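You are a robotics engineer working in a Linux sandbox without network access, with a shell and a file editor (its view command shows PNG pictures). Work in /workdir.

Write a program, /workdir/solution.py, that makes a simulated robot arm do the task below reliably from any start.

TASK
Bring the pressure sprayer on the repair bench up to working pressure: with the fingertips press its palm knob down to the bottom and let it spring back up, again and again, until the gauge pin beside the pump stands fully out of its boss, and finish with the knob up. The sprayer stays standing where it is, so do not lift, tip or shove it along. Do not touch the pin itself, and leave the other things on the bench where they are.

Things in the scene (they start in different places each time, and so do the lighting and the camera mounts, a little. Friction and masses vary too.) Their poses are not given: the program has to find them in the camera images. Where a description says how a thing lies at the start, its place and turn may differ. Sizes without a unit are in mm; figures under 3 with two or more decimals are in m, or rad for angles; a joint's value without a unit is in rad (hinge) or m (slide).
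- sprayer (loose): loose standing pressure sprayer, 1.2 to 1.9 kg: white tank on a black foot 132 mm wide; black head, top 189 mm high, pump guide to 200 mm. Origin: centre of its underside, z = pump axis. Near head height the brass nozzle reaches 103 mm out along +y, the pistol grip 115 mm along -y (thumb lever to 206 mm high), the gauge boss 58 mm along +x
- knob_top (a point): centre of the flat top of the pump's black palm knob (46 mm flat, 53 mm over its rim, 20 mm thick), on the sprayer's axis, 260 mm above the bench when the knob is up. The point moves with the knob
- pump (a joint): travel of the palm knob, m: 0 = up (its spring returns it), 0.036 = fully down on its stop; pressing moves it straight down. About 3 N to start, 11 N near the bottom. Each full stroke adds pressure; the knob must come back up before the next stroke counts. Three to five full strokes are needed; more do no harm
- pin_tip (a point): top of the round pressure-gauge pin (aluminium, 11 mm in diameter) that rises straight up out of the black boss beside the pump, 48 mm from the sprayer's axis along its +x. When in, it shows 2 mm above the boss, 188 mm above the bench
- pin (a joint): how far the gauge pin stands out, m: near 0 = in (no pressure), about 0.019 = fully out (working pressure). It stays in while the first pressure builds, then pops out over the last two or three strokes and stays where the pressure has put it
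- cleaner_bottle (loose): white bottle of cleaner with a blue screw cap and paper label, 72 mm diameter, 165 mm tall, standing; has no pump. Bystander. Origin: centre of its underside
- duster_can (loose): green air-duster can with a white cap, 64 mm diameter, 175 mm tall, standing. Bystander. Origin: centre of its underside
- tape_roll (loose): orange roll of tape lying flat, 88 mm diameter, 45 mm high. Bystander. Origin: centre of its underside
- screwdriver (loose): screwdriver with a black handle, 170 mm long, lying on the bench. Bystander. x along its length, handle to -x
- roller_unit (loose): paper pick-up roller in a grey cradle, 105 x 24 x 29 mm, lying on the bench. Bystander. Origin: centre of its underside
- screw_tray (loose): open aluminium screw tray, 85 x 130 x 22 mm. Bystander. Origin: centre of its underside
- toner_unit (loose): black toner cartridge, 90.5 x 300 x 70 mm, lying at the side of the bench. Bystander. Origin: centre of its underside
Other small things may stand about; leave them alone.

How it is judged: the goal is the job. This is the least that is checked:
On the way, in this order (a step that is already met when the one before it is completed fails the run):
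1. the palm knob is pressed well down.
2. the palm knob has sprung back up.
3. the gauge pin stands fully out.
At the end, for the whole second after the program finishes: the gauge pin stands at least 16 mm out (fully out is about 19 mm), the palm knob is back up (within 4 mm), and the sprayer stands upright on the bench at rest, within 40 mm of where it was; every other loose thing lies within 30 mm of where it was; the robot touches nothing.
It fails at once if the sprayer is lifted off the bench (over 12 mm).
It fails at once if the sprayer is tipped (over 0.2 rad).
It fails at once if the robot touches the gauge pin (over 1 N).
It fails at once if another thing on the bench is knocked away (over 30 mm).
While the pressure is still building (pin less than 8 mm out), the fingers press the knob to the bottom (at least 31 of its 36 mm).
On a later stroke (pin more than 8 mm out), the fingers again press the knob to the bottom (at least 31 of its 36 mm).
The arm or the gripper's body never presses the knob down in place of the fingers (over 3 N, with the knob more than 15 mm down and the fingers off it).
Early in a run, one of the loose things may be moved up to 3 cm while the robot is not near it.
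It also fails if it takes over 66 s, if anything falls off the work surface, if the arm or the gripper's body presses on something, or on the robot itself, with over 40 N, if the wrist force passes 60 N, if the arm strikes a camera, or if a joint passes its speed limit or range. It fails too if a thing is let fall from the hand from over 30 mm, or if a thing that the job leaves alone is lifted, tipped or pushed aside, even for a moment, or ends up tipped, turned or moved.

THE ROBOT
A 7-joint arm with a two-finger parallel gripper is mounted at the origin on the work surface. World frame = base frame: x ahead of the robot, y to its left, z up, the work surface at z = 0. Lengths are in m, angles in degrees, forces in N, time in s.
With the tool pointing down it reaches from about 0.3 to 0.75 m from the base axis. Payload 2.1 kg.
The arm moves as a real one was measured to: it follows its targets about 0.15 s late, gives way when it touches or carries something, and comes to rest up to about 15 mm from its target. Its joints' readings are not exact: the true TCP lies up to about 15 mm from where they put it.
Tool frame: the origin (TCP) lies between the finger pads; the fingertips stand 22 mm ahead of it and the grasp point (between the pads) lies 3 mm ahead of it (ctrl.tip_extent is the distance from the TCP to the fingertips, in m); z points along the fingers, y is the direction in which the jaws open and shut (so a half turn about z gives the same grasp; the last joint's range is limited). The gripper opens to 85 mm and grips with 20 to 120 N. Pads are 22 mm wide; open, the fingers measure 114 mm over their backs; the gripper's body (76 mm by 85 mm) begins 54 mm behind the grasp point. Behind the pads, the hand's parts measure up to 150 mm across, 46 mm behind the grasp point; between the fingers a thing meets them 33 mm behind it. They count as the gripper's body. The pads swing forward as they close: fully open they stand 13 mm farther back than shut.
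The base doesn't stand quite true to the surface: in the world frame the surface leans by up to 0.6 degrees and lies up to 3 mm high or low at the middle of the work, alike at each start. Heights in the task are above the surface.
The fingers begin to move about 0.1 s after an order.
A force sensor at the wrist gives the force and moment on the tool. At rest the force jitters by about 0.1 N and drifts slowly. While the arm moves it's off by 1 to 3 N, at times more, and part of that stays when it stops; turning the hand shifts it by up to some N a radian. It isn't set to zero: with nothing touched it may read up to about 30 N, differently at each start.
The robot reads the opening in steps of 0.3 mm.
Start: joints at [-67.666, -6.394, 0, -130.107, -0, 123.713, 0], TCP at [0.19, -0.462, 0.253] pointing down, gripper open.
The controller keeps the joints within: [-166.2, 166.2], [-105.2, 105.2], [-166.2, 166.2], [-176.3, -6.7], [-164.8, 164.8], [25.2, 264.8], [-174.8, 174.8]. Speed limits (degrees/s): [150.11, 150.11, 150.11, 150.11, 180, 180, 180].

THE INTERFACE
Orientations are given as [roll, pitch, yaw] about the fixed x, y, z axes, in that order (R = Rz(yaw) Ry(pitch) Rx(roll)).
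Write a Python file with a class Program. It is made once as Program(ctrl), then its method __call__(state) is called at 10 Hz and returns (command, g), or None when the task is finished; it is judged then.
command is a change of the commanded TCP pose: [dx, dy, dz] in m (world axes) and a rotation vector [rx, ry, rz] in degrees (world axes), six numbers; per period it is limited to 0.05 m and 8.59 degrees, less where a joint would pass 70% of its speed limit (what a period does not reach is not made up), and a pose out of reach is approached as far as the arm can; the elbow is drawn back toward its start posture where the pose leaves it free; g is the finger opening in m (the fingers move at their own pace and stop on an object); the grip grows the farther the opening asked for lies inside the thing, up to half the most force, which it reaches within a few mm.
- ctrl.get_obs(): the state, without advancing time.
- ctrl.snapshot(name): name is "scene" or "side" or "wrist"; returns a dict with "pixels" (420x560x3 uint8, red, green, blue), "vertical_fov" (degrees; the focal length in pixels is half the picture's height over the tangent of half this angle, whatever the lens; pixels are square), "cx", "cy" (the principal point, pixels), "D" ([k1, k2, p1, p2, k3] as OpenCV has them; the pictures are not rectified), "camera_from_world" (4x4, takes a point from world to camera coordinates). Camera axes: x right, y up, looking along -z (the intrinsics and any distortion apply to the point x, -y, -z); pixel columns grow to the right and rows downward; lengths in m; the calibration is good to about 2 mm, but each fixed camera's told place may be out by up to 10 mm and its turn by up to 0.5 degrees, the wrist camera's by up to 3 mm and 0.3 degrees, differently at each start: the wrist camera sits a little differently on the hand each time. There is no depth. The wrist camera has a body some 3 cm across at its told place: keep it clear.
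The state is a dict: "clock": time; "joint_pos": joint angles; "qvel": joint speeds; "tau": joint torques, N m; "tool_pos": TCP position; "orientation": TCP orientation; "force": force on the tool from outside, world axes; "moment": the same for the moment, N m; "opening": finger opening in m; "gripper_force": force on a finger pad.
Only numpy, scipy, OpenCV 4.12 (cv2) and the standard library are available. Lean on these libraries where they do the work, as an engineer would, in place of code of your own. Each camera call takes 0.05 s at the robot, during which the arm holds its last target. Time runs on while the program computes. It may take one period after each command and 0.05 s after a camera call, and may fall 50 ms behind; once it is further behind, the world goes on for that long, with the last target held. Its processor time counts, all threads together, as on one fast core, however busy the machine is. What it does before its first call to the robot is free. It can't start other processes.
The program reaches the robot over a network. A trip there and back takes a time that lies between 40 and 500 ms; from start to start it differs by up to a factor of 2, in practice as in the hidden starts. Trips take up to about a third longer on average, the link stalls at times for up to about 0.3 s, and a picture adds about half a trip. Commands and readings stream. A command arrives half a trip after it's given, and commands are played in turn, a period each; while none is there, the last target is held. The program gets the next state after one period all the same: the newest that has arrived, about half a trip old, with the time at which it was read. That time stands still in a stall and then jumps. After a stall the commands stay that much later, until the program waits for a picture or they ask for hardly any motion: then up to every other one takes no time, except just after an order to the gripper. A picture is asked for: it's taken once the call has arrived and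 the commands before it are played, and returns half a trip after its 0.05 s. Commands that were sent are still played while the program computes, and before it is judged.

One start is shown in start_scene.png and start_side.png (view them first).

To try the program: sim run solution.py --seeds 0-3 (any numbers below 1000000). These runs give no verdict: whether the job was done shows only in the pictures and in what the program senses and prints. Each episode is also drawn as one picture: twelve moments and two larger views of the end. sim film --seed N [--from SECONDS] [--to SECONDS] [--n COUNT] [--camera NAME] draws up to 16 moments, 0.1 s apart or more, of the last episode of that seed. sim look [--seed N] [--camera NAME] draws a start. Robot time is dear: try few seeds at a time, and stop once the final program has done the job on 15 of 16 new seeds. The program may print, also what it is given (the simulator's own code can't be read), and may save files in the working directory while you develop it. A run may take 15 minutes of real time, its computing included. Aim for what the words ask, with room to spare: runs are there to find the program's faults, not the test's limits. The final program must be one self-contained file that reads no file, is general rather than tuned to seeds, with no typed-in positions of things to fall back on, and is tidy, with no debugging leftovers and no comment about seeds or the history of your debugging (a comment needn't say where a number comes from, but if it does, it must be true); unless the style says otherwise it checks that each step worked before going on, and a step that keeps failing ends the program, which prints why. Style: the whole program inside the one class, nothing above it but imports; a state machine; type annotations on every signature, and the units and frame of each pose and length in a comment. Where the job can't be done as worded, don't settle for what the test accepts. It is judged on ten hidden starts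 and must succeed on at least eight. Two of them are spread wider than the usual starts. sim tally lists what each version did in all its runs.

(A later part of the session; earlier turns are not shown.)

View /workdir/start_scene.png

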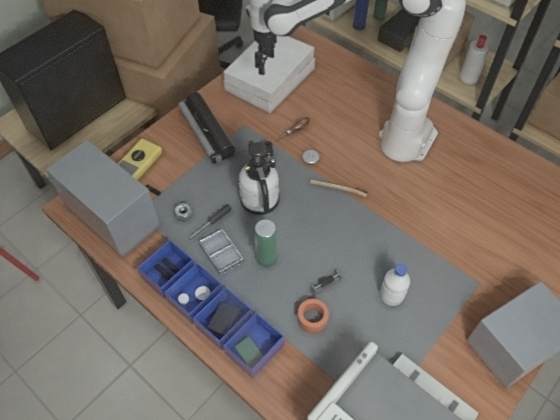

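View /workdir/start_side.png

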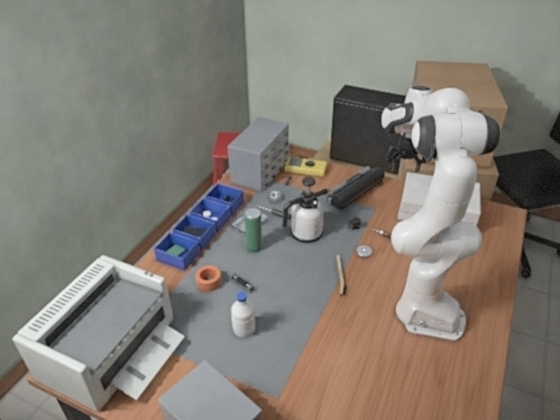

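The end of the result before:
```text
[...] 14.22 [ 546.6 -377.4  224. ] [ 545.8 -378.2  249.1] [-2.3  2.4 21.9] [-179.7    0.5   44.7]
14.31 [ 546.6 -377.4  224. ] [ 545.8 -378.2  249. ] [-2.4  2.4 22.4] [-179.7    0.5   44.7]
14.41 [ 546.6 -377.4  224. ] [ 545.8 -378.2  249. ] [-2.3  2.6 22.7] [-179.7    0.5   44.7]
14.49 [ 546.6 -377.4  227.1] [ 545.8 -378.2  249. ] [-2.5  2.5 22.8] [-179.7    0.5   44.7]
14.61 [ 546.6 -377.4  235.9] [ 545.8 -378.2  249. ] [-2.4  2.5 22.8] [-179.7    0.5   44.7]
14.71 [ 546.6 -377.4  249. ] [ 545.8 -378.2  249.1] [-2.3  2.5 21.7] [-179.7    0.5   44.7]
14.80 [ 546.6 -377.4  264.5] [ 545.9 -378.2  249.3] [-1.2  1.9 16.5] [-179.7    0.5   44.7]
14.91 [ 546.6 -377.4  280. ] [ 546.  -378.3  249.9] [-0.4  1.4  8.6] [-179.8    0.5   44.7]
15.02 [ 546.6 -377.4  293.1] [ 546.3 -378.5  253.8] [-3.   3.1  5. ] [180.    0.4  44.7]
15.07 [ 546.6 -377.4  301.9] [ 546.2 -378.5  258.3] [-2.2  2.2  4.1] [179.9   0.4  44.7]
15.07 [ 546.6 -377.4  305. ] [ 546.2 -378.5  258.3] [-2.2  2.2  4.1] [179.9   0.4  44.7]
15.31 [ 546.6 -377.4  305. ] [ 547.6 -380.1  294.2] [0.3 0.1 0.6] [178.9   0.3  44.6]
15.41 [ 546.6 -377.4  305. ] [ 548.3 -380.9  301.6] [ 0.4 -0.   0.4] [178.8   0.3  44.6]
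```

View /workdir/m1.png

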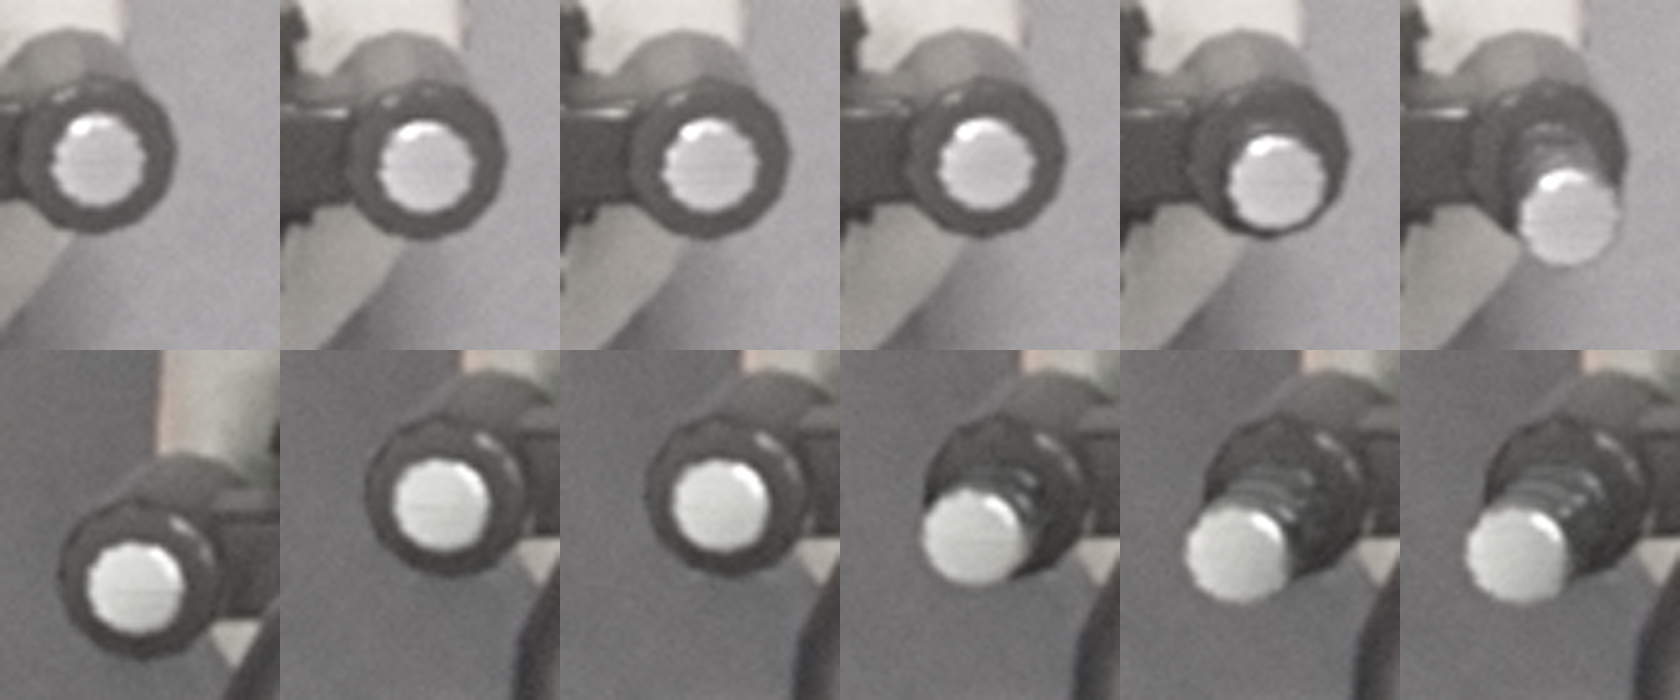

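```bash
cd /workdir; cat > solution.py <<'E'
"""Pump the pressure sprayer with the shut fingertips until its gauge pin stands fully out."""
from collections import deque
from typing import Any, Callable, NamedTuple, Optional

import cv2
import numpy as np
from scipy import ndimage


class Program:
    """State machine: survey -> spot -> align -> reference -> (press -> hold -> gauge)* -> finish.

    A state returns the next state and may queue a motion, which is played before the next
    state runs. Lengths are in m, forces in N, times in s and angles in rad unless stated.
    "World" is the robot's base frame as the joint readings give it.
    """

    class View(NamedTuple):
        """An undistorted picture and its geometry."""
        rgb: np.ndarray      # float pixels
        shade: np.ndarray    # log brightness: its differences do not depend on the exposure
        matrix: np.ndarray   # 3x4, world point (m) to homogeneous pixel
        eye: np.ndarray      # camera position, m, world

    # The sprayer, m, sprayer frame (origin under the foot, z along the pump axis).
    # Rings about the axis are (radius, height).
    FOOT = (0.065, 0.008)
    TANK_LOW = (0.061, 0.035)
    TANK_MID = (0.061, 0.075)
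    SHOULDER = (0.055, 0.125)
    COLLAR = (0.034, 0.158)
    AROUND_FOOT = (0.082, 0.0)
    NOZZLE_Z = 0.175
    KNOB_Z = 0.260
    KNOB_RADIUS = 0.0265
    KNOB_RIM_DROP = 0.006        # the knob's outline lies this far below its top
    STROKE = 0.036
    PIN_X, PIN_Z = 0.048, 0.188  # pin top when in
    PIN_RADIUS = 0.0055
    PIN_TRAVEL = 0.019

    # Motion, m, world.
    REACH = (0.30, 0.78)         # distances from the base axis searched for the sprayer
    TRAVEL_Z = 0.41              # TCP height that clears everything on the bench
    TRAVEL_REACH = 0.70          # farthest TCP distance from the base axis at that height
    ALIGN_GAP = 0.045            # shut fingertips above the knob for the close look
    HOVER_GAP = 0.020            # the same between strokes
    RETREAT = 0.05               # final rise
    FAST_STEP = 0.005            # descent per period, short of the pump's stop
    SLOW_STEP = 0.002            # descent per period, onto the stop
    OPEN, SHUT = 0.085, 0.0      # finger openings
    PERIOD = 0.1                 # s
    SETTLE = 5                   # periods of rest after a move

    # Checks.
    STOP_FORCE = 16.0            # N, well above the pump spring's 11 N
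    STOP_TOLERANCE = 0.010       # m, between the stop as felt and as seen
    MAX_OVERDRIVE = 0.045        # m, commanded below the stop as seen
    AIM_TOLERANCE = 0.008        # m, TCP off the pump axis
    KNOB_UP_TOLERANCE = 0.004    # m
    PIN_OUT = 0.016              # m
    PIN_STILL = 0.002            # m, a smaller rise in a full stroke means the pin is on its stop
    MAX_TRIES = 3
    MAX_STROKES = 9
    LAST_START = 57.0            # s, no step begins later than this

    def __init__(self, ctrl: Any) -> None:
        self.ctrl = ctrl
        self.step: Optional[Callable[[], Any]] = self._survey
        self.state: dict = {}
        self.motion: deque = deque()             # commands still to be played
        self.opening = self.OPEN                 # m
        self.failures: dict = {}                 # count by reason
        self.places: list = []                   # likely sprayer positions, xy, m, world
        self.knob = np.zeros(3)                  # centre of the knob's top when up, m, world
        self.yaw = 0.0                           # sprayer's x axis about world z, rad
        self.pin = np.zeros(3)                   # centre of the pin's top when in, m, world
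        self.pin_out = 0.0                       # m
        self.reference: Optional[Program.View] = None   # the gauge before pumping
        self.reference_knob = np.zeros(3)        # the knob's top in that picture, m, world
        self.strokes = 0
        self.start_z = 0.0                       # TCP height as the stroke began, m, world
        self.descent = 0.0                       # commanded since then, m
        self.rest_force = 0.0                    # N, world z, with nothing touched
        self.last_clock = -1.0                   # s, time of the previous reading
        self.held = (0.0, 0.0)                   # time (s) and TCP height (m, world) on the stop

    def __call__(self, state: dict) -> Optional[tuple[np.ndarray, float]]:
        self.state = state
        if not self.motion:
            if self.step is None:
                return None
            self.step = self.step()
        self.last_clock = state["clock"]
        return (self.motion.popleft() if self.motion else np.zeros(6)), self.opening

    # ------------------------------------------------------------------ states

    def _survey(self) -> Optional[Callable]:
        """Find the sprayer with the fixed cameras and go above it."""
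        if not self.places:
            self.places = self._likely_places([self._look("scene"), self._look("side")])
        if not self.places:
            return self._retry("the fixed cameras show no sprayer", self._survey)
        self.knob = np.append(self.places.pop(0), self.KNOB_Z)
        here, yaw = self._hand()
        raised = np.append(here[:2], self.TRAVEL_Z)
        above = np.append(self.knob[:2], self.TRAVEL_Z)
        above[:2] *= min(1.0, self.TRAVEL_REACH / np.linalg.norm(above[:2]))
        self._move(here, raised)
        self._move(raised, above, np.arctan2(above[1], above[0]) - yaw)
        self._rest(self.SETTLE)
        return self._spot

    def _spot(self) -> Optional[Callable]:
        """Find the knob and the sprayer's turn; turn the hand so that the knob hides no pin."""
        view = self._look("wrist")
        knob = self._find_knob(view, 0.07)
        if knob is None:
            return self._retry("the wrist camera shows no sprayer there", self._survey)
        self.knob = knob
        self.yaw = self._find_yaw(view)
        here, yaw = self._hand()
        outward = np.arctan2(knob[1], knob[0])
        across = outward + (self.yaw - outward) % np.pi - np.pi / 2
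        self._move(here, self._above_knob(self.ALIGN_GAP), across - yaw)
        self._rest(self.SETTLE)
        return self._align

    def _align(self) -> Optional[Callable]:
        """Measure the knob from close by, then bring the shut fingers just above it."""
        knob = self._find_knob(self._look("wrist"), 0.04)
        if knob is None:
            self.places = []
            return self._retry("the knob was lost on the way down", self._survey)
        self.knob = knob
        self.opening = self.SHUT
        self._move(self._hand()[0], self._above_knob(self.HOVER_GAP))
        self._rest(2 * self.SETTLE)
        return self._check_aim

    def _check_aim(self) -> Optional[Callable]:
        """Make sure that the fingers are shut and over the knob."""
        here = self._hand()[0]
        if np.linalg.norm(here[:2] - self.knob[:2]) > self.AIM_TOLERANCE:
            self._move(here, self._above_knob(self.HOVER_GAP))
            self._rest(self.SETTLE)
            return self._retry("the hand does not come over the knob", self._check_aim)
        if self.state["opening"] > 0.005:
            self._rest(self.SETTLE)
            return self._retry("the fingers do not shut", self._check_aim)
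        return self._take_reference if self.reference is None else self._begin_stroke

    def _take_reference(self) -> Optional[Callable]:
        """Record where the knob and the pin stand before any pumping."""
        view = self._look("wrist")
        pin = self._find_pin(view)
        if pin is None:
            self.opening, self.places = self.OPEN, []
            return self._retry("the gauge pin is not in sight", self._survey)
        self.reference, self.pin = view, pin
        self.reference_knob = self._best(
            self._grid(self.knob, 0.008, 0.0005), lambda p: self._knob_score(view, p))[0]
        return self._begin_stroke

    def _begin_stroke(self) -> Optional[Callable]:
        """Zero the force reading while the hand is at rest and free."""
        if self.state["clock"] > self.LAST_START:
            return self._give_up("time is running out")
        self.start_z, self.descent = self.state["tool_pos"][2], 0.0
        self.rest_force = self.state["force"][2]
        return self._press()

    def _press(self) -> Optional[Callable]:
        """Go down, slowly near the end, until the pump's stop pushes back."""
        z = self.state["tool_pos"][2]
        stop_z = self._above_knob(-self.STROKE)[2]
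        overdrive = stop_z - (self.start_z - self.descent)
        if self._push() > self.STOP_FORCE:
            self.held = (self.state["clock"], z)
            return self._hold
        if z < stop_z - self.STOP_TOLERANCE or overdrive > self.MAX_OVERDRIVE:
            return self._abandon_stroke("the pump's stop was not felt")
        if self.state["clock"] > self.last_clock:     # never press on while the link stalls
            step = self.FAST_STEP if overdrive < 0.0 else self.SLOW_STEP
            self.descent += step
            self.motion.append(np.array([0.0, 0.0, -step, 0.0, 0.0, 0.0]))
        return self._press

    def _hold(self) -> Optional[Callable]:
        """Confirm that the knob stands still on its stop, then let it up."""
        clock, z = self.state["clock"], self.state["tool_pos"][2]
        if self._push() < self.STOP_FORCE:
            return self._press()
        if abs(z - self.held[1]) > 0.0006:
            self.held = (clock, z)
        if clock - self.held[0] < 0.25:
            return self._hold
        if z > self._above_knob(-self.STROKE)[2] + self.STOP_TOLERANCE:
            return self._abandon_stroke("the knob stopped short of the bottom")
        self.strokes += 1
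        self._lift()
        return self._gauge

    def _gauge(self) -> Optional[Callable]:
        """Check that the knob is back up and read the pin; stroke again unless it is fully out."""
        view = self._look("wrist")
        shift = self._sprayer_shift(view)
        if shift is None:
            return self._retry("the gauge is no longer where it was", self._gauge)
        knob_rise = self._rise(self.reference_knob + shift, -self.STROKE, 0.01,
                               lambda p: self._knob_score(view, p))
        if knob_rise is None or knob_rise < -self.KNOB_UP_TOLERANCE:
            self._rest(self.SETTLE)
            return self._retry("the knob is not seen back up", self._gauge)
        pin_out = self._rise(self.pin + shift, -0.004, self.PIN_TRAVEL + 0.006,
                             lambda p: self._pin_score(view, p))
        if pin_out is None:
            return self._retry("the gauge pin cannot be read", self._gauge)
        gained, self.pin_out = pin_out - self.pin_out, pin_out
        print(f"stroke {self.strokes}: knob back up, pin {1000 * pin_out:.1f} mm out")
        if pin_out > self.PIN_OUT and gained < self.PIN_STILL:
            print("done: the gauge pin stands fully out and the knob is up")
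            return self._retreat
        if self.strokes >= self.MAX_STROKES:
            return self._give_up("the gauge pin does not come fully out")
        self.knob[:2] = (self.reference_knob + shift)[:2]
        return self._check_aim

    def _retreat(self) -> None:
        """Rise clear of the sprayer and end."""
        here = self._hand()[0]
        self._move(here, here + [0.0, 0.0, self.RETREAT])
        self._rest(self.SETTLE)

    def _abandon_stroke(self, reason: str) -> Optional[Callable]:
        """Lift off and measure the knob afresh."""
        self._lift()
        return self._retry(reason, self._back_off)

    def _back_off(self) -> Callable:
        """Return to the close look, with the fingers out of the picture."""
        self.opening = self.OPEN
        self._move(self._hand()[0], self._above_knob(self.ALIGN_GAP))
        self._rest(self.SETTLE)
        return self._align

    def _retry(self, reason: str, step: Callable) -> Optional[Callable]:
        """Count a failure and go on with `step`, unless it keeps happening."""
        self.failures[reason] = self.failures.get(reason, 0) + 1
        if self.failures[reason] >= self.MAX_TRIES or self.state["clock"] > self.LAST_START:
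            return self._give_up(reason)
        print(f"trying again: {reason}")
        return step

    def _give_up(self, reason: str) -> Callable:
        print(f"stopped after {self.strokes} strokes: {reason}")
        return self._retreat

    # ------------------------------------------------------------------ motion

    def _hand(self) -> tuple[np.ndarray, float]:
        """The newest TCP position (m, world) and the hand's yaw (rad, about world z)."""
        state = self.ctrl.get_obs()
        return np.array(state["tool_pos"]), np.radians(state["orientation"][2])

    def _push(self) -> float:
        """The upward force on the fingers, N."""
        return self.state["force"][2] - self.rest_force

    def _above_knob(self, gap: float) -> np.ndarray:
        """TCP position (m, world) with the shut fingertips `gap` m above the raised knob."""
        return self.knob + [0.0, 0.0, self.ctrl.tip_extent + gap]

    def _move(self, start: np.ndarray, end: np.ndarray, turn: float = 0.0,
              speed: float = 0.3) -> None:
        """Queue a smooth move that arcs about the base, from `start` to `end` (m, world).

        The hand turns by `turn` rad about world z; `speed` is the mean speed at most, m/s.
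        """
        seconds = max(0.5, np.linalg.norm(end - start) / speed, abs(turn) / np.radians(45.0))
        share = (1 - np.cos(np.linspace(0.0, np.pi, int(seconds / self.PERIOD) + 2))) / 2
        a, b = (np.array([np.hypot(*p[:2]), np.arctan2(p[1], p[0]), p[2]]) for p in (start, end))
        radius, bearing, z = (a + np.outer(share, b - a)).T
        path = np.column_stack([radius * np.cos(bearing), radius * np.sin(bearing), z,
                                np.outer(share, [0.0, 0.0, np.degrees(turn)])])
        self.motion.extend(np.diff(path, axis=0))

    def _lift(self) -> None:
        """Queue the way back up to where the stroke began."""
        here = self._hand()[0]
        self._move(here, here + [0.0, 0.0, self.descent], speed=0.07)
        self._rest(self.SETTLE)

    def _rest(self, periods: int) -> None:
        self.motion.extend(np.zeros((periods, 6)))

    # ------------------------------------------------------------------ pictures

    def _look(self, camera: str) -> "Program.View":
        shot = self.ctrl.snapshot(camera)
        focal = shot["pixels"].shape[0] / 2 / np.tan(np.radians(shot["vertical_fov"]) / 2)
        lens = np.array([[focal, 0.0, shot["cx"]], [0.0, focal, shot["cy"]], [0.0, 0.0, 1.0]])
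        pose = np.array(shot["camera_from_world"])
        rgb = cv2.undistort(shot["pixels"].astype(np.float32), lens, np.array(shot["D"], float))
        rgb = cv2.GaussianBlur(rgb, (0, 0), 0.5)
        return self.View(rgb, np.log(rgb.mean(axis=2) + 15.0),
                         lens @ np.diag([1.0, -1.0, -1.0]) @ pose[:3], np.linalg.inv(pose)[:3, 3])

    @staticmethod
    def _sample(view: "Program.View", image: np.ndarray, points: np.ndarray) -> np.ndarray:
        """Values of `image` where the view shows `points` (..., 3; m, world)."""
        u, v, w = np.moveaxis(points @ view.matrix[:, :3].T + view.matrix[:, 3], -1, 0)
        return ndimage.map_coordinates(image, [v / w, u / w], order=1, mode="nearest")

    @staticmethod
    def _ring(radius: float, z: float, angles: np.ndarray) -> np.ndarray:
        """Offsets (m, world axes) to points of a level ring, at `angles` rad about z."""
        return np.stack([radius * np.cos(angles), radius * np.sin(angles),
                         np.full_like(angles, z)], axis=-1)

    @staticmethod
    def _grid(centre: np.ndarray, half: float, pitch: float) -> np.ndarray:
        """A level square of points (n, n, 3; m, world) reaching `half` m from `centre`."""
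        steps = pitch * np.arange(-round(half / pitch), round(half / pitch) + 1)
        x, y = np.meshgrid(steps, steps, indexing="ij")
        return centre + np.stack([x, y, np.zeros_like(x)], axis=-1)

    @staticmethod
    def _best(points: np.ndarray, score: Callable) -> tuple[np.ndarray, float]:
        """The best scoring of `points` (..., 3; m, world), and its score."""
        points = points.reshape(-1, 3)
        scores = score(points)
        return points[scores.argmax()], float(scores.max())

    def _contrast(self, view: "Program.View", centres: np.ndarray,
                  inner: tuple[float, float], outer: tuple[float, float]) -> np.ndarray:
        """Outer less inner shade all round two rings (radius, height; m) on each centre (world)."""
        angles = np.linspace(0.0, 2 * np.pi, 48, endpoint=False)
        inside, outside = (self._sample(view, view.shade, centres[:, None] + self._ring(*r, angles))
                           for r in (inner, outer))
        return outside - inside

    def _knob_score(self, view: "Program.View", tops: np.ndarray,
                    width: float = 0.0008) -> np.ndarray:
        """0..1: how much of an outline, within `width` m, a knob at `tops` (m, world) finds."""
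        step = self._contrast(view, tops, (self.KNOB_RADIUS - width, -self.KNOB_RIM_DROP),
                              (self.KNOB_RADIUS + width, -self.KNOB_RIM_DROP))
        return np.tanh(np.abs(step) / 0.25).mean(axis=1)

    def _pin_score(self, view: "Program.View", tops: np.ndarray) -> np.ndarray:
        """Up to 1: how well a bright pin top at `tops` (m, world) stands out from what is around."""
        step = self._contrast(view, tops, (self.PIN_RADIUS - 0.0008, 0.0),
                              (self.PIN_RADIUS + 0.0008, 0.0))
        return np.tanh(-step / 0.4).mean(axis=1)

    def _tank_score(self, view: "Program.View", feet: np.ndarray) -> np.ndarray:
        """Up to 1: does a white tank between a black foot and collar stand at `feet` (m, world)?

        Only upright faces turned to the camera count, since black tops may glare.
        """
        white, black = np.log(view.rgb.min(axis=2) + 8.0), np.log(view.rgb.max(axis=2) + 8.0)
        to_eye = view.eye - feet
        angles = np.arctan2(to_eye[:, 1:2], to_eye[:, 0:1]) + np.radians(np.linspace(-65, 65, 9))
        foot, collar, around, low, mid, shoulder = (
            self._sample(view, image, feet[:, None] + self._ring(*ring, angles))
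            for image, ring in ((black, self.FOOT), (black, self.COLLAR), (black, self.AROUND_FOOT),
                                (white, self.TANK_LOW), (white, self.TANK_MID),
                                (white, self.SHOULDER)))
        steps = np.array([low - foot, shoulder - collar, mid - (foot + collar) / 2,
                          1.6 * (around - foot)])
        cues = np.clip(steps / 0.8, -1.0, 1.0).mean(axis=2)
        return (2 * cues[:3].min(axis=0) + cues.sum(axis=0)) / 6

    def _likely_places(self, views: list["Program.View"]) -> list[np.ndarray]:
        """Where the sprayer may stand (xy, m, world), the likeliest first."""
        grid = self._grid(np.zeros(3), self.REACH[1], 0.005)
        distance = np.linalg.norm(grid, axis=2)
        ahead = (distance > self.REACH[0]) & (distance < self.REACH[1]) & (grid[..., 0] > 0.2)
        total = np.zeros(ahead.shape)
        for view in views:
            scores = np.zeros(ahead.shape)
            scores[ahead] = self._tank_score(view, grid[ahead])
            total += ndimage.maximum_filter(scores, 9)    # allows for the cameras' told poses
        total = ndimage.uniform_filter(total / len(views), 5)
        peaks = (total == ndimage.maximum_filter(total, 31)) & (total > 0.3)
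        return [grid[peaks][i, :2] for i in np.argsort(-total[peaks])]

    def _find_knob(self, view: "Program.View", half: float) -> Optional[np.ndarray]:
        """The knob's top (m, world) within `half` m of the last estimate, or None."""
        def on_tank(tops: np.ndarray) -> np.ndarray:
            feet = tops - [0.0, 0.0, self.KNOB_Z]
            return np.tanh(self._contrast(view, feet, self.COLLAR, self.SHOULDER) / 0.5).mean(axis=1)

        rough, _ = self._best(self._grid(self.knob, half, 0.002),
                              lambda p: self._knob_score(view, p, 0.002) + on_tank(p))
        # The outline's size gives the height: slide it along the line of sight.
        sight = (view.eye - rough) / (view.eye - rough)[2]
        heights = self.KNOB_Z + np.arange(-0.022, 0.0225, 0.001)
        trials = np.array([self._grid(rough + (z - rough[2]) * sight, 0.003, 0.0005)
                           for z in heights])
        top, score = self._best(trials, lambda p: self._knob_score(view, p))
        return top if score > 0.35 and on_tank(top[None])[0] > 0.2 else None

    def _find_yaw(self, view: "Program.View") -> float:
        """The sprayer's turn (rad, about world z), from its dark nozzle and grip and brass tip."""
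        yaws = np.radians(np.arange(0.0, 360.0, 2.0))
        x_axis, y_axis = (self._ring(1.0, 0.0, yaws + a)[:, None] for a in (0.0, np.pi / 2))
        origin = self.knob + [0.0, 0.0, self.NOZZLE_Z - self.KNOB_Z]

        def along(image: np.ndarray, x: float, ys: np.ndarray) -> np.ndarray:
            """Image values at x and ys (m, sprayer frame) for every turn."""
            return self._sample(view, image, origin + x * x_axis + ys[:, None] * y_axis)

        def dark_bar(ys: np.ndarray) -> np.ndarray:
            beside = np.minimum(along(view.shade, 0.017, ys), along(view.shade, -0.017, ys))
            return np.clip(beside - along(view.shade, 0.0, ys), -0.3, 0.3).mean(axis=1)

        red, green, blue = np.moveaxis(view.rgb, 2, 0)
        yellow = (np.minimum(red, 1.2 * green) - blue) / (view.rgb.mean(axis=2) + 20.0)
        brass = (along(yellow, 0.0, np.array([0.092, 0.096, 0.100]))
                 - along(yellow, 0.0, np.array([0.080, 0.070, -0.096]))).mean(axis=1)
        nozzle, grip = dark_bar(np.linspace(0.05, 0.08, 7)), dark_bar(np.linspace(-0.105, -0.08, 6))
        return float(yaws[(nozzle + grip + brass).argmax()])

    def _find_pin(self, view: "Program.View") -> Optional[np.ndarray]:
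        """The top of the pin while it is in (m, world), or None; both sides of the head are tried."""
        sides = self.knob + self._ring(self.PIN_X, self.PIN_Z - self.KNOB_Z,
                                       self.yaw + np.array([0.0, np.pi]))
        top, score = self._best(np.array([self._grid(side, 0.012, 0.0005) for side in sides]),
                                lambda p: self._pin_score(view, p))
        top, _ = self._best(self._grid(top, 0.0005, 0.0001), lambda p: self._pin_score(view, p))
        return top if score > 0.45 else None

    def _sprayer_shift(self, view: "Program.View") -> Optional[np.ndarray]:
        """How far the gauge's boss lies from its place in the reference (m, world), or None."""
        pitch, half, search = 0.0002, 0.017, 0.012
        near, wide = self._grid(self.pin, half, pitch), self._grid(self.pin, half + search, pitch)
        sight = (self.reference.eye - self.pin) / (self.reference.eye - self.pin)[2]
        swept = self.pin[:2] - np.outer(np.linspace(0.0, 1.1 * self.PIN_TRAVEL, 8), sight[:2])
        off_pin = np.linalg.norm(near[:, :, None, :2] - swept, axis=3).min(axis=2)
        match = cv2.matchTemplate(
            self._sample(view, view.shade, wide),
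            self._sample(self.reference, self.reference.shade, near), cv2.TM_CCOEFF_NORMED,
            mask=(off_pin > self.PIN_RADIUS + 0.002).astype(np.uint8))
        _, score, _, (column, row) = cv2.minMaxLoc(np.nan_to_num(match, posinf=0.0))
        return np.array([row * pitch - search, column * pitch - search, 0.0]) if score > 0.7 else None

    def _rise(self, top: np.ndarray, low: float, high: float, score: Callable) -> Optional[float]:
        """How far (m, `low` to `high`) a disc has risen from `top` (m, world), or None if unseen."""
        line = top + np.outer(np.arange(low, high, 0.00025), [0.0, 0.0, 1.0])
        found, quality = self._best(line, score)
        return float(found[2] - top[2]) if quality > 0.25 else None
E
cat > off.py <<'E'
import pickle,glob,numpy as np,time,importlib,solution
np.set_printoptions(precision=4,suppress=True)
class C:
    tip_extent=.022
    def snapshot(s,n): return s.s
for f in sorted(glob.glob('d/f*')):
    o=pickle.load(open(f,'rb')); c=C(); p=solution.Program(c)
    def V(s): c.s=s; return p._look('')
    t=time.time(); pl=p._likely_places([V(o['scene']),V(o['side'])]); print(f,pl,time.time()-t); p.knob=np.append(pl[0],.26)
    W=[V(w[0]) for w in o['w']]
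    for k in range(3):
        t=time.time(); p.knob=p._find_knob(W[k],.07 if k==0 else .04); print(p.knob,p._knob_score(W[k],p.knob[None]),np.degrees(p._find_yaw(W[k])),time.time()-t)
        if k==0:p.yaw=p._find_yaw(W[0])
    c.s=o['w'][3][0]; p._take_reference(); print(p.pin,p.reference_knob,np.linalg.norm((p.pin-p.knob)[:2]))
    for v in W[4:9]:
        t=time.time(); sh=p._sprayer_shift(v); print(sh,p._rise(p.reference_knob+sh,-.036,.01,lambda q:p._knob_score(v,q)),p._rise(p.pin+sh,-.004,.025,lambda q:p._pin_score(v,q)),time.time()-t)
E
python3 off.py
```

```text
d/f555_-374.pkl [array([ 0.555, -0.375]), array([ 0.555, -0.37 ]), array([ 0.555, -0.365]), array([ 0.56 , -0.375]), array([ 0.56, -0.37]), array([ 0.56 , -0.365]), array([ 0.735, -0.21 ]), array([ 0.735, -0.205]), array([ 0.735, -0.2  ])] 0.30689120292663574
[ 0.5463 -0.387   0.258 ] [0.8226] 136.0 0.12312746047973633
[ 0.5473 -0.3805  0.258 ] [0.8298] 142.0 0.07248377799987793
[ 0.5477 -0.3797  0.261 ] [0.867] 142.0 0.06162858009338379
[ 0.5096 -0.3502  0.189 ] [ 0.5477 -0.3797  0.261 ] 0.04815575562038602
[0.     0.0004 0.    ] -0.0004999999999999449 0.0 0.03330397605895996
[0.     0.0004 0.    ] -0.0004999999999999449 0.0 0.023266315460205078
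[0.     0.0004 0.    ] -0.0004999999999999449 -0.0005000000000000004 0.021847248077392578
[0.     0.0004 0.    ] -0.0004999999999999449 0.005750000000000005 0.022360801696777344
[0.     0.0004 0.    ] -0.0004999999999999449 0.018750000000000017 0.02354574203491211
d/f575_295.pkl [array([0.575, 0.295]), array([0.575, 0.3  ]), array([0.575, 0.305]), array([0.575, 0.31 ]), array([0.58 , 0.295]), array([0.58, 0.3 ]), array([0.58 , 0.305]), array([0.58, 0.31]), array([0.585, 0.295]), array([0.585, 0.3  ]), array([0.585, 0.305]), array([0.585, 0.31 ])] 0.27249884605407715
[0.5968 0.288  0.259 ] [0.6829] 312.0 0.08266592025756836
[0.5939 0.2914 0.262 ] [0.8555] 314.0 0.05568552017211914
[0.593  0.2927 0.263 ] [0.8751] 314.0 0.05804038047790527
[0.6276 0.2554 0.191 ] [0.593  0.2927 0.263 ] 0.05086795052603802
[0. 0. 0.] -0.00024999999999997247 0.0 0.02269124984741211
[0. 0. 0.] 5.551115123125783e-17 0.0002500000000000002 0.022836685180664062
[-0.0002  0.      0.    ] 0.000250000000000028 0.01175000000000001 0.02286815643310547
[-0.0002  0.      0.    ] 0.000250000000000028 0.017750000000000016 0.021802425384521484
[-0.0002  0.      0.    ] 0.000250000000000028 0.017750000000000016 0.021980762481689453
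```

```bash
cd /workdir; python3 - <<'E'
s=open('solution.py').read()
s=s.replace('''        peaks = (total == ndimage.maximum_filter(total, 31)) & (total > 0.3)
        return [grid[peaks][i, :2] for i in np.argsort(-total[peaks])]
''','''        peaks, count = ndimage.label((total == ndimage.maximum_filter(total, 31)) & (total > 0.3))
        ranked = sorted(range(1, count + 1), key=lambda i: -total[peaks == i].max())
        return [grid[peaks == i].mean(axis=0)[:2] for i in ranked]
''')
s=s.replace('''            self._move(here, self._above_knob(self.HOVER_GAP))
            self._rest(self.SETTLE)
''','''            self._move(here, self._above_knob(self.HOVER_GAP))
            self._rest(2 * self.SETTLE)
''')
s=s.replace('''        self._lift()
        return self._retry(reason''','''        self._lift()
        self._rest(self.SETTLE)
        return self._retry(reason''')
s=s.replace("MAX_OVERDRIVE = 0.045","MAX_OVERDRIVE = 0.050")
s=s.replace("# periods of rest after a move","# periods of rest after a move; twice as many let the readings catch up")
open('solution.py','w').write(s)
E
cat > wrap.txt <<'E'

import pickle
Base=Program
class Program(Base):
    def __init__(s,c):
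        super().__init__(c); s.shots=[]; s.log=[]; s.q=[]; s.bot=[]
    def _look(s,n):
        real=s.ctrl
        class P:
            def snapshot(_,n):
                x=real.snapshot(n); s.shots.append((n,s.step.__name__,x)); return x
        s.ctrl=P(); v=super()._look(n); s.ctrl=real; return v
    def _best(s,p,f):
        r=Base._best(p,f); s.q.append(round(r[1],2)); return r
    def _lift(s):
        e=(s.state['tool_pos']-s._above_knob(-s.STROKE))*1000; s.bot.append('%.0f,%.0f,%.1f/%.0fN'%(*e,s._push())); super()._lift()
    def __call__(s,st):
        r=super().__call__(st); s.log.append((st,s.step.__name__ if s.step else '',s.descent))
        if r is None:
            tag='%d_%d'%(s.knob[0]*1000,s.knob[1]*1000)
            print(tag,'z %.3f'%s.knob[2],'pin r %.4f'%np.linalg.norm((s.pin-s.reference_knob)[:2]),'moved',((s.knob-s.reference_knob)*1000).round(1),'q',s.q); print(s.bot)
            pickle.dump((s.shots,s.log),open(f'/workdir/d/r{tag}.pkl','wb'))
        return r
E
cat solution.py wrap.txt > dev.py; sim run dev.py --seeds 0,3,109,159
```

```text
seed 0: ran (33.25 s, 0.33 s of it while the program computed)
  peaks (forces smoothed over 0.04 s; joint_speed as a share of its limit): {'wrist_N': 21.34, 'joint_speed': 0.37}
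  printed:
    stroke 1: knob back up, pin 0.0 mm out
    stroke 2: knob back up, pin 0.3 mm out
    stroke 3: knob back up, pin 11.3 mm out
    stroke 4: knob back up, pin 17.0 mm out
    stroke 5: knob back up, pin 17.0 mm out
    done: the gauge pin stands fully out and the knob is up
    545_-296 z 0.262 pin r 0.0484 moved [0.2 0.2 0. ] q [1.39, 0.86, 1.38, 0.92, 0.91, 0.91, 0.77, 0.79, 0.92, 0.79, 0.93, 0.79, 0.92, 0.79, 0.88, 0.8, 0.88]
    ['-0,0,1.3/20N', '1,-2,1.3/19N', '1,-2,1.2/21N', '1,-2,1.2/21N', '1,-2,1.2/21N']
seed 3: ran (29.61 s, 0.32 s of it while the program computed)
  peaks (forces smoothed over 0.04 s; joint_speed as a share of its limit): {'wrist_N': 21.2, 'joint_speed': 0.37}
  printed:
    stroke 1: knob back up, pin 0.3 mm out
    stroke 2: knob back up, pin 4.8 mm out
    stroke 3: knob back up, pin 16.3 mm out
    stroke 4: knob back up, pin 16.3 mm out
    done: the gauge pin stands fully out and the knob is up
    545_303 z 0.263 pin r 0.0488 moved [-0.4  0.2  0. ] q [1.22, 0.72, 1.4, 0.91, 0.95, 0.96, 0.81, 0.78, 0.96, 0.78, 0.96, 0.78, 0.6, 0.77, 0.61]
    ['-0,1,2.7/20N', '1,1,2.7/21N', '1,1,2.7/21N', '1,1,2.7/21N']
seed 109: ran (36.55 s, 0.36 s of it while the program computed)
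  peaks (forces smoothed over 0.04 s; joint_speed as a share of its limit): {'wrist_N': 26.18, 'joint_speed': 0.35}
  printed:
    stroke 1: knob back up, pin 0.8 mm out
    stroke 2: knob back up, pin 0.5 mm out
    stroke 3: knob back up, pin 1.0 mm out
    stroke 4: knob back up, pin 12.0 mm out
    stroke 5: knob back up, pin 18.3 mm out
    stroke 6: knob back up, pin 18.8 mm out
    done: the gauge pin stands fully out and the knob is up
    438_-166 z 0.260 pin r 0.0502 moved [ 7.2 -2.2  0. ] q [1.28, 0.82, 1.32, 0.95, 0.95, 0.96, 0.84, 0.91, 0.95, 0.9, 0.95, 0.9, 0.96, 0.85, 0.71, 0.78, 0.62, 0.77, 0.61]
    ['-2,1,3.0/22N', '-4,1,3.1/19N', '-5,1,3.1/21N', '-5,2,3.1/21N', '-7,2,3.0/21N', '-8,3,2.9/25N']
seed 159: ran (30.43 s, 0.31 s of it while the program computed)
  peaks (forces smoothed over 0.04 s; joint_speed as a share of its limit): {'wrist_N': 21.67, 'joint_speed': 0.38}
  printed:
    stroke 1: knob back up, pin 0.3 mm out
    stroke 2: knob back up, pin 0.8 mm out
    stroke 3: knob back up, pin 12.0 mm out
    stroke 4: knob back up, pin 18.8 mm out
    stroke 5: knob back up, pin 18.8 mm out
    done: the gauge pin stands fully out and the knob is up
    380_-360 z 0.258 pin r 0.0477 moved [0.2 0.2 0. ] q [1.38, 0.88, 1.44, 0.92, 0.96, 0.96, 0.81, 0.85, 0.96, 0.85, 0.96, 0.84, 0.69, 0.83, 0.62, 0.83, 0.62]
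    ['-0,1,4.7/20N', '2,-2,4.7/19N', '2,-2,4.7/19N', '2,-2,4.7/17N', '2,-2,4.6/22N']
seed 0 drawn, picture: /workdir/pics/film_11_0.png
seed 3 drawn, picture: /workdir/pics/film_11_3.png
seed 109 drawn, picture: /workdir/pics/film_11_109.png
seed 159 drawn, picture: /workdir/pics/film_11_159.png
4 run
```

```bash
cd /workdir; cat > lg.py <<'E'
import pickle,sys,numpy as np
np.set_printoptions(suppress=True,linewidth=200)
sh,log=pickle.load(open(sys.argv[1],'rb')); a,b=map(float,sys.argv[2:4])
f0=[s for s,n,d in log if n=='_begin_stroke'][0]['force']
for s,n,d in log:
    if a<s['clock']<b: print('%.2f'%s['clock'],n,round(d*1000),(s['tool_pos']*1000).round(1),(s['force']-f0).round(1),s['orientation'].round(1),s['joint_pos'].round(2))
E
python3 lg.py d/r438_-166.pkl 17 22.5; python3 -c "
import pickle,cv2,numpy as np
r=[]
for f in ('d/r545_303.pkl','d/r438_-166.pkl'):
    sh,_=pickle.load(open(f,'rb')); r.append(np.hstack([sh[i][2]['pixels'][...,::-1] for i in (2,4,-1)]))
cv2.imwrite('m1.png',np.vstack(r))"
```

View /workdir/m1.png

```text
17.02 _press 57 [ 430.2 -164.7  270.2] [-0.5  0.9  8.2] [-179.3    0.7  -22.4] [ -22.53  -13.71    1.2  -135.14    1.18  120.69    0.47]
17.10 _press 59 [ 430.2 -164.7  267.3] [-0.6  0.4  8.3] [-179.3    0.7  -22.4] [ -22.52  -13.59    1.2  -135.48    1.18  121.23    0.48]
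17.22 _press 61 [ 430.2 -164.6  262.3] [-1.5  0.7  9.5] [-179.3    0.6  -22.4] [ -22.5   -13.33    1.2  -136.01    1.18  122.1     0.48]
17.32 _press 63 [ 430.2 -164.5  258.4] [-1.5  1.1  9.4] [-179.3    0.6  -22.4] [ -22.48  -13.06    1.2  -136.35    1.18  122.71    0.49]
17.41 _press 65 [ 430.3 -164.5  256.3] [-1.1  1.   9.9] [-179.3    0.6  -22.4] [ -22.47  -12.91    1.19 -136.51    1.18  123.      0.49]
17.52 _press 67 [ 430.3 -164.5  255. ] [-1.4  1.1 10.5] [-179.3    0.6  -22.4] [ -22.46  -12.82    1.19 -136.64    1.18  123.23    0.49]
17.62 _press 69 [ 430.3 -164.4  253.7] [-1.5  1.3 10.7] [-179.3    0.6  -22.4] [ -22.45  -12.77    1.18 -136.8     1.18  123.49    0.49]
17.72 _press 71 [ 430.3 -164.4  252.1] [-1.6  1.8 10.7] [-179.3    0.5  -22.4] [ -22.44  -12.68    1.18 -136.97    1.18  123.79    0.5 ]
17.82 _press 73 [ 430.3 -164.4  250.2] [-1.7  1.1 10.7] [-179.3    0.5  -22.4] [ -22.43  -12.56    1.18 -137.14    1.18  124.09    0.5 ]
17.92 _press 75 [ 430.3 -164.4  249.2] [-3.7  2.3 15.2] [-179.3    0.5  -22.4] [ -22.43  -12.49    1.17 -137.23    1.18  124.27    0.5 ]
18.02 _hold 75 [ 430.3 -164.4  249.2] [-3.5  2.2 16.6] [-179.3    0.5  -22.5] [ -22.42  -12.49    1.17 -137.24    1.18  124.27    0.51]
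18.10 _hold 75 [ 430.3 -164.4  249.1] [-3.4  2.2 17.7] [-179.3    0.5  -22.5] [ -22.41  -12.49    1.16 -137.24    1.18  124.27    0.51]
18.20 _hold 75 [ 430.3 -164.4  249.1] [-3.9  2.4 20.1] [-179.3    0.5  -22.5] [ -22.41  -12.49    1.16 -137.25    1.18  124.29    0.52]
18.31 _gauge 75 [ 430.3 -164.4  249.1] [-4.4  2.5 20.7] [-179.3    0.5  -22.5] [ -22.4   -12.49    1.15 -137.26    1.18  124.29    0.52]
18.41 _gauge 75 [ 430.3 -164.4  249. ] [-4.3  2.5 20.6] [-179.3    0.5  -22.5] [ -22.4   -12.49    1.15 -137.26    1.18  124.29    0.52]
18.52 _gauge 75 [ 430.3 -164.4  249.1] [-4.3  2.5 20.8] [-179.3    0.5  -22.5] [ -22.4   -12.49    1.14 -137.26    1.18  124.29    0.52]
18.62 _gauge 75 [ 430.3 -164.4  249.1] [-4.4  2.5 20.7] [-179.3    0.5  -22.5] [ -22.39  -12.49    1.14 -137.26    1.18  124.29    0.52]
18.72 _gauge 75 [ 430.3 -164.4  249.1] [-3.5  2.1 17.5] [-179.3    0.5  -22.5] [ -22.39  -12.5     1.13 -137.26    1.18  124.29    0.52]
18.80 _gauge 75 [ 430.3 -164.4  249.3] [-2.7  1.4 12.4] [-179.3    0.5  -22.5] [ -22.38  -12.52    1.13 -137.26    1.18  124.29    0.52]
18.90 _gauge 75 [ 430.5 -164.4  249.9] [-4.3  2.1  8.8] [-179.3    0.4  -22.5] [ -22.38  -12.58    1.13 -137.24    1.18  124.29    0.52]
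19.02 _gauge 75 [ 430.9 -164.6  253.6] [-4.2  2.4  5.6] [-179.3    0.   -22.5] [ -22.38  -12.99    1.13 -137.17    1.18  124.14    0.52]
19.12 _gauge 75 [ 430.8 -164.7  261.5] [-4.1  0.8  4.7] [-179.3   -0.1  -22.5] [ -22.38  -13.66    1.11 -136.65    1.18  123.13    0.52]
19.22 _gauge 75 [ 431.8 -165.2  272.7] [-3.   0.9  3.5] [-179.3   -0.5  -22.5] [ -22.38  -14.42    1.08 -135.75    1.17  121.81    0.52]
19.31 _gauge 75 [ 432.9 -165.8  282.6] [-1.8  0.8  2. ] [-179.3   -0.8  -22.5] [ -22.38  -15.      1.06 -134.88    1.15  120.68    0.52]
19.42 _gauge 75 [ 434.8 -166.5  291.2] [0.1 0.3 0.7] [-179.3   -1.2  -22.5] [ -22.38  -15.36    1.05 -134.03    1.15  119.84    0.52]
19.52 _gauge 75 [ 436.1 -166.9  295.7] [ 0.  -0.  -0.4] [-179.3   -1.2  -22.4] [ -22.38  -15.41    1.05 -133.4     1.15  119.22    0.52]
19.60 _gauge 75 [ 436.4 -167.   298.1] [0.1 0.3 0. ] [-179.2   -1.1  -22.4] [ -22.38  -15.41    1.05 -133.03    1.15  118.77    0.52]
19.70 _gauge 75 [ 436.5 -167.   299.4] [ 0.  -0.2  0.2] [-179.2   -1.1  -22.4] [ -22.38  -15.41    1.05 -132.81    1.15  118.48    0.52]
19.82 _gauge 75 [ 436.3 -166.9  299.4] [-0.3  0.  -0.1] [-179.2   -1.   -22.4] [ -22.38  -15.41    1.05 -132.79    1.15  118.4     0.52]
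19.92 _check_aim 75 [ 436.2 -166.9  299.4] [-0.2  0.  -0.2] [-179.2   -1.   -22.4] [ -22.38  -15.41    1.05 -132.79    1.15  118.38    0.52]
20.25 _begin_stroke 75 [ 436.2 -166.9  299.4] [-0.1  0.  -0.2] [-179.2   -1.   -22.4] [ -22.38  -15.41    1.05 -132.79    1.15  118.38    0.52]
20.29 _press 5 [ 436.2 -166.9  299.4] [-0.1  0.1 -0.1] [-179.2   -1.   -22.4] [ -22.38  -15.41    1.05 -132.79    1.15  118.38    0.52]
20.29 _press 5 [ 436.2 -166.9  299.4] [-0.1  0.1 -0.1] [-179.2   -1.   -22.4] [ -22.38  -15.41    1.05 -132.79    1.15  118.38    0.52]
20.56 _press 10 [ 436.2 -166.9  299.4] [-0.2  0.  -0.1] [-179.2   -1.   -22.4] [ -22.38  -15.41    1.05 -132.79    1.15  118.38    0.52]
20.66 _press 15 [ 436.2 -166.9  299.4] [-0.1 -0.  -0.1] [-179.2   -1.   -22.4] [ -22.38  -15.41    1.05 -132.79    1.15  118.38    0.52]
20.76 _press 20 [ 436.1 -166.9  299.2] [-0.3  0.1  0. ] [-179.3   -1.   -22.4] [ -22.38  -15.41    1.05 -132.8     1.14  118.38    0.52]
20.85 _press 25 [ 435.8 -166.8  298.7] [-0.1  0.1  0.2] [-179.3   -0.9  -22.4] [ -22.38  -15.38    1.04 -132.84    1.14  118.38    0.52]
20.96 _press 30 [ 434.4 -166.3  295.9] [0.2 0.3 0.7] [-179.3   -0.6  -22.4] [ -22.38  -15.26    1.04 -133.07    1.14  118.38    0.52]
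21.06 _press 35 [ 432.1 -165.5  290.9] [-0.2 -0.3 -0.2] [-179.3    0.1  -22.4] [ -22.38  -15.      1.03 -133.42    1.13  118.38    0.52]
21.13 _press 40 [ 430.5 -164.9  286.9] [0.4 0.  0.5] [-179.3    0.6  -22.5] [ -22.38  -14.74    1.02 -133.66    1.13  118.38    0.52]
21.23 _press 45 [ 430.2 -164.8  283.1] [ 0.2 -0.2  3.3] [-179.3    0.8  -22.5] [ -22.38  -14.39    1.02 -133.82    1.12  118.61    0.52]
21.35 _press 50 [ 430.2 -164.8  279.8] [0.1 0.3 4.3] [-179.3    0.9  -22.5] [ -22.37  -14.16    1.02 -134.08    1.12  119.03    0.52]
21.44 _press 55 [ 430.2 -164.8  276.3] [-0.2  0.2  4.5] [-179.3    0.9  -22.4] [ -22.36  -13.99    1.02 -134.46    1.12  119.63    0.52]
21.56 _press 57 [ 430.2 -164.7  272. ] [-1.1  0.8  7.5] [-179.3    0.8  -22.4] [ -22.34  -13.79    1.02 -134.93    1.12  120.36    0.52]
21.66 _press 59 [ 430.2 -164.6  269. ] [-0.8  0.9  8.1] [-179.3    0.7  -22.4] [ -22.33  -13.67    1.02 -135.3     1.12  120.94    0.52]
21.76 _press 61 [ 430.2 -164.5  265. ] [-1.   1.2  9.3] [-179.3    0.6  -22.4] [ -22.31  -13.49    1.02 -135.74    1.12  121.65    0.53]
21.86 _press 63 [ 430.2 -164.4  260.6] [-1.   1.3  9.5] [-179.3    0.6  -22.4] [ -22.29  -13.23    1.02 -136.17    1.12  122.38    0.53]
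21.95 _press 65 [ 430.3 -164.4  257.6] [-1.1  1.2  9.7] [-179.3    0.6  -22.4] [ -22.28  -13.      1.02 -136.42    1.12  122.83    0.53]
22.06 _press 67 [ 430.3 -164.4  255.7] [-1.1  1.3  9.9] [-179.3    0.6  -22.4] [ -22.27  -12.87    1.02 -136.56    1.12  123.09    0.53]
22.14 _press 69 [ 430.3 -164.3  254.8] [-1.2  1.4 10.5] [-179.3    0.6  -22.4] [ -22.27  -12.82    1.02 -136.67    1.12  123.27    0.54]
22.25 _press 71 [ 430.3 -164.3  253.3] [-1.1  1.  10.8] [-179.3    0.5  -22.4] [ -22.26  -12.75    1.02 -136.85    1.12  123.57    0.54]
22.35 _press 73 [ 430.3 -164.3  251.5] [-1.   1.3 10.9] [-179.3    0.5  -22.4] [ -22.26  -12.65    1.02 -137.03    1.12  123.88    0.54]
22.46 _press 75 [ 430.3 -164.2  249.5] [-1.3  1.3 10.9] [-179.3    0.5  -22.4] [ -22.25  -12.52    1.02 -137.2     1.12  124.2     0.54]
```

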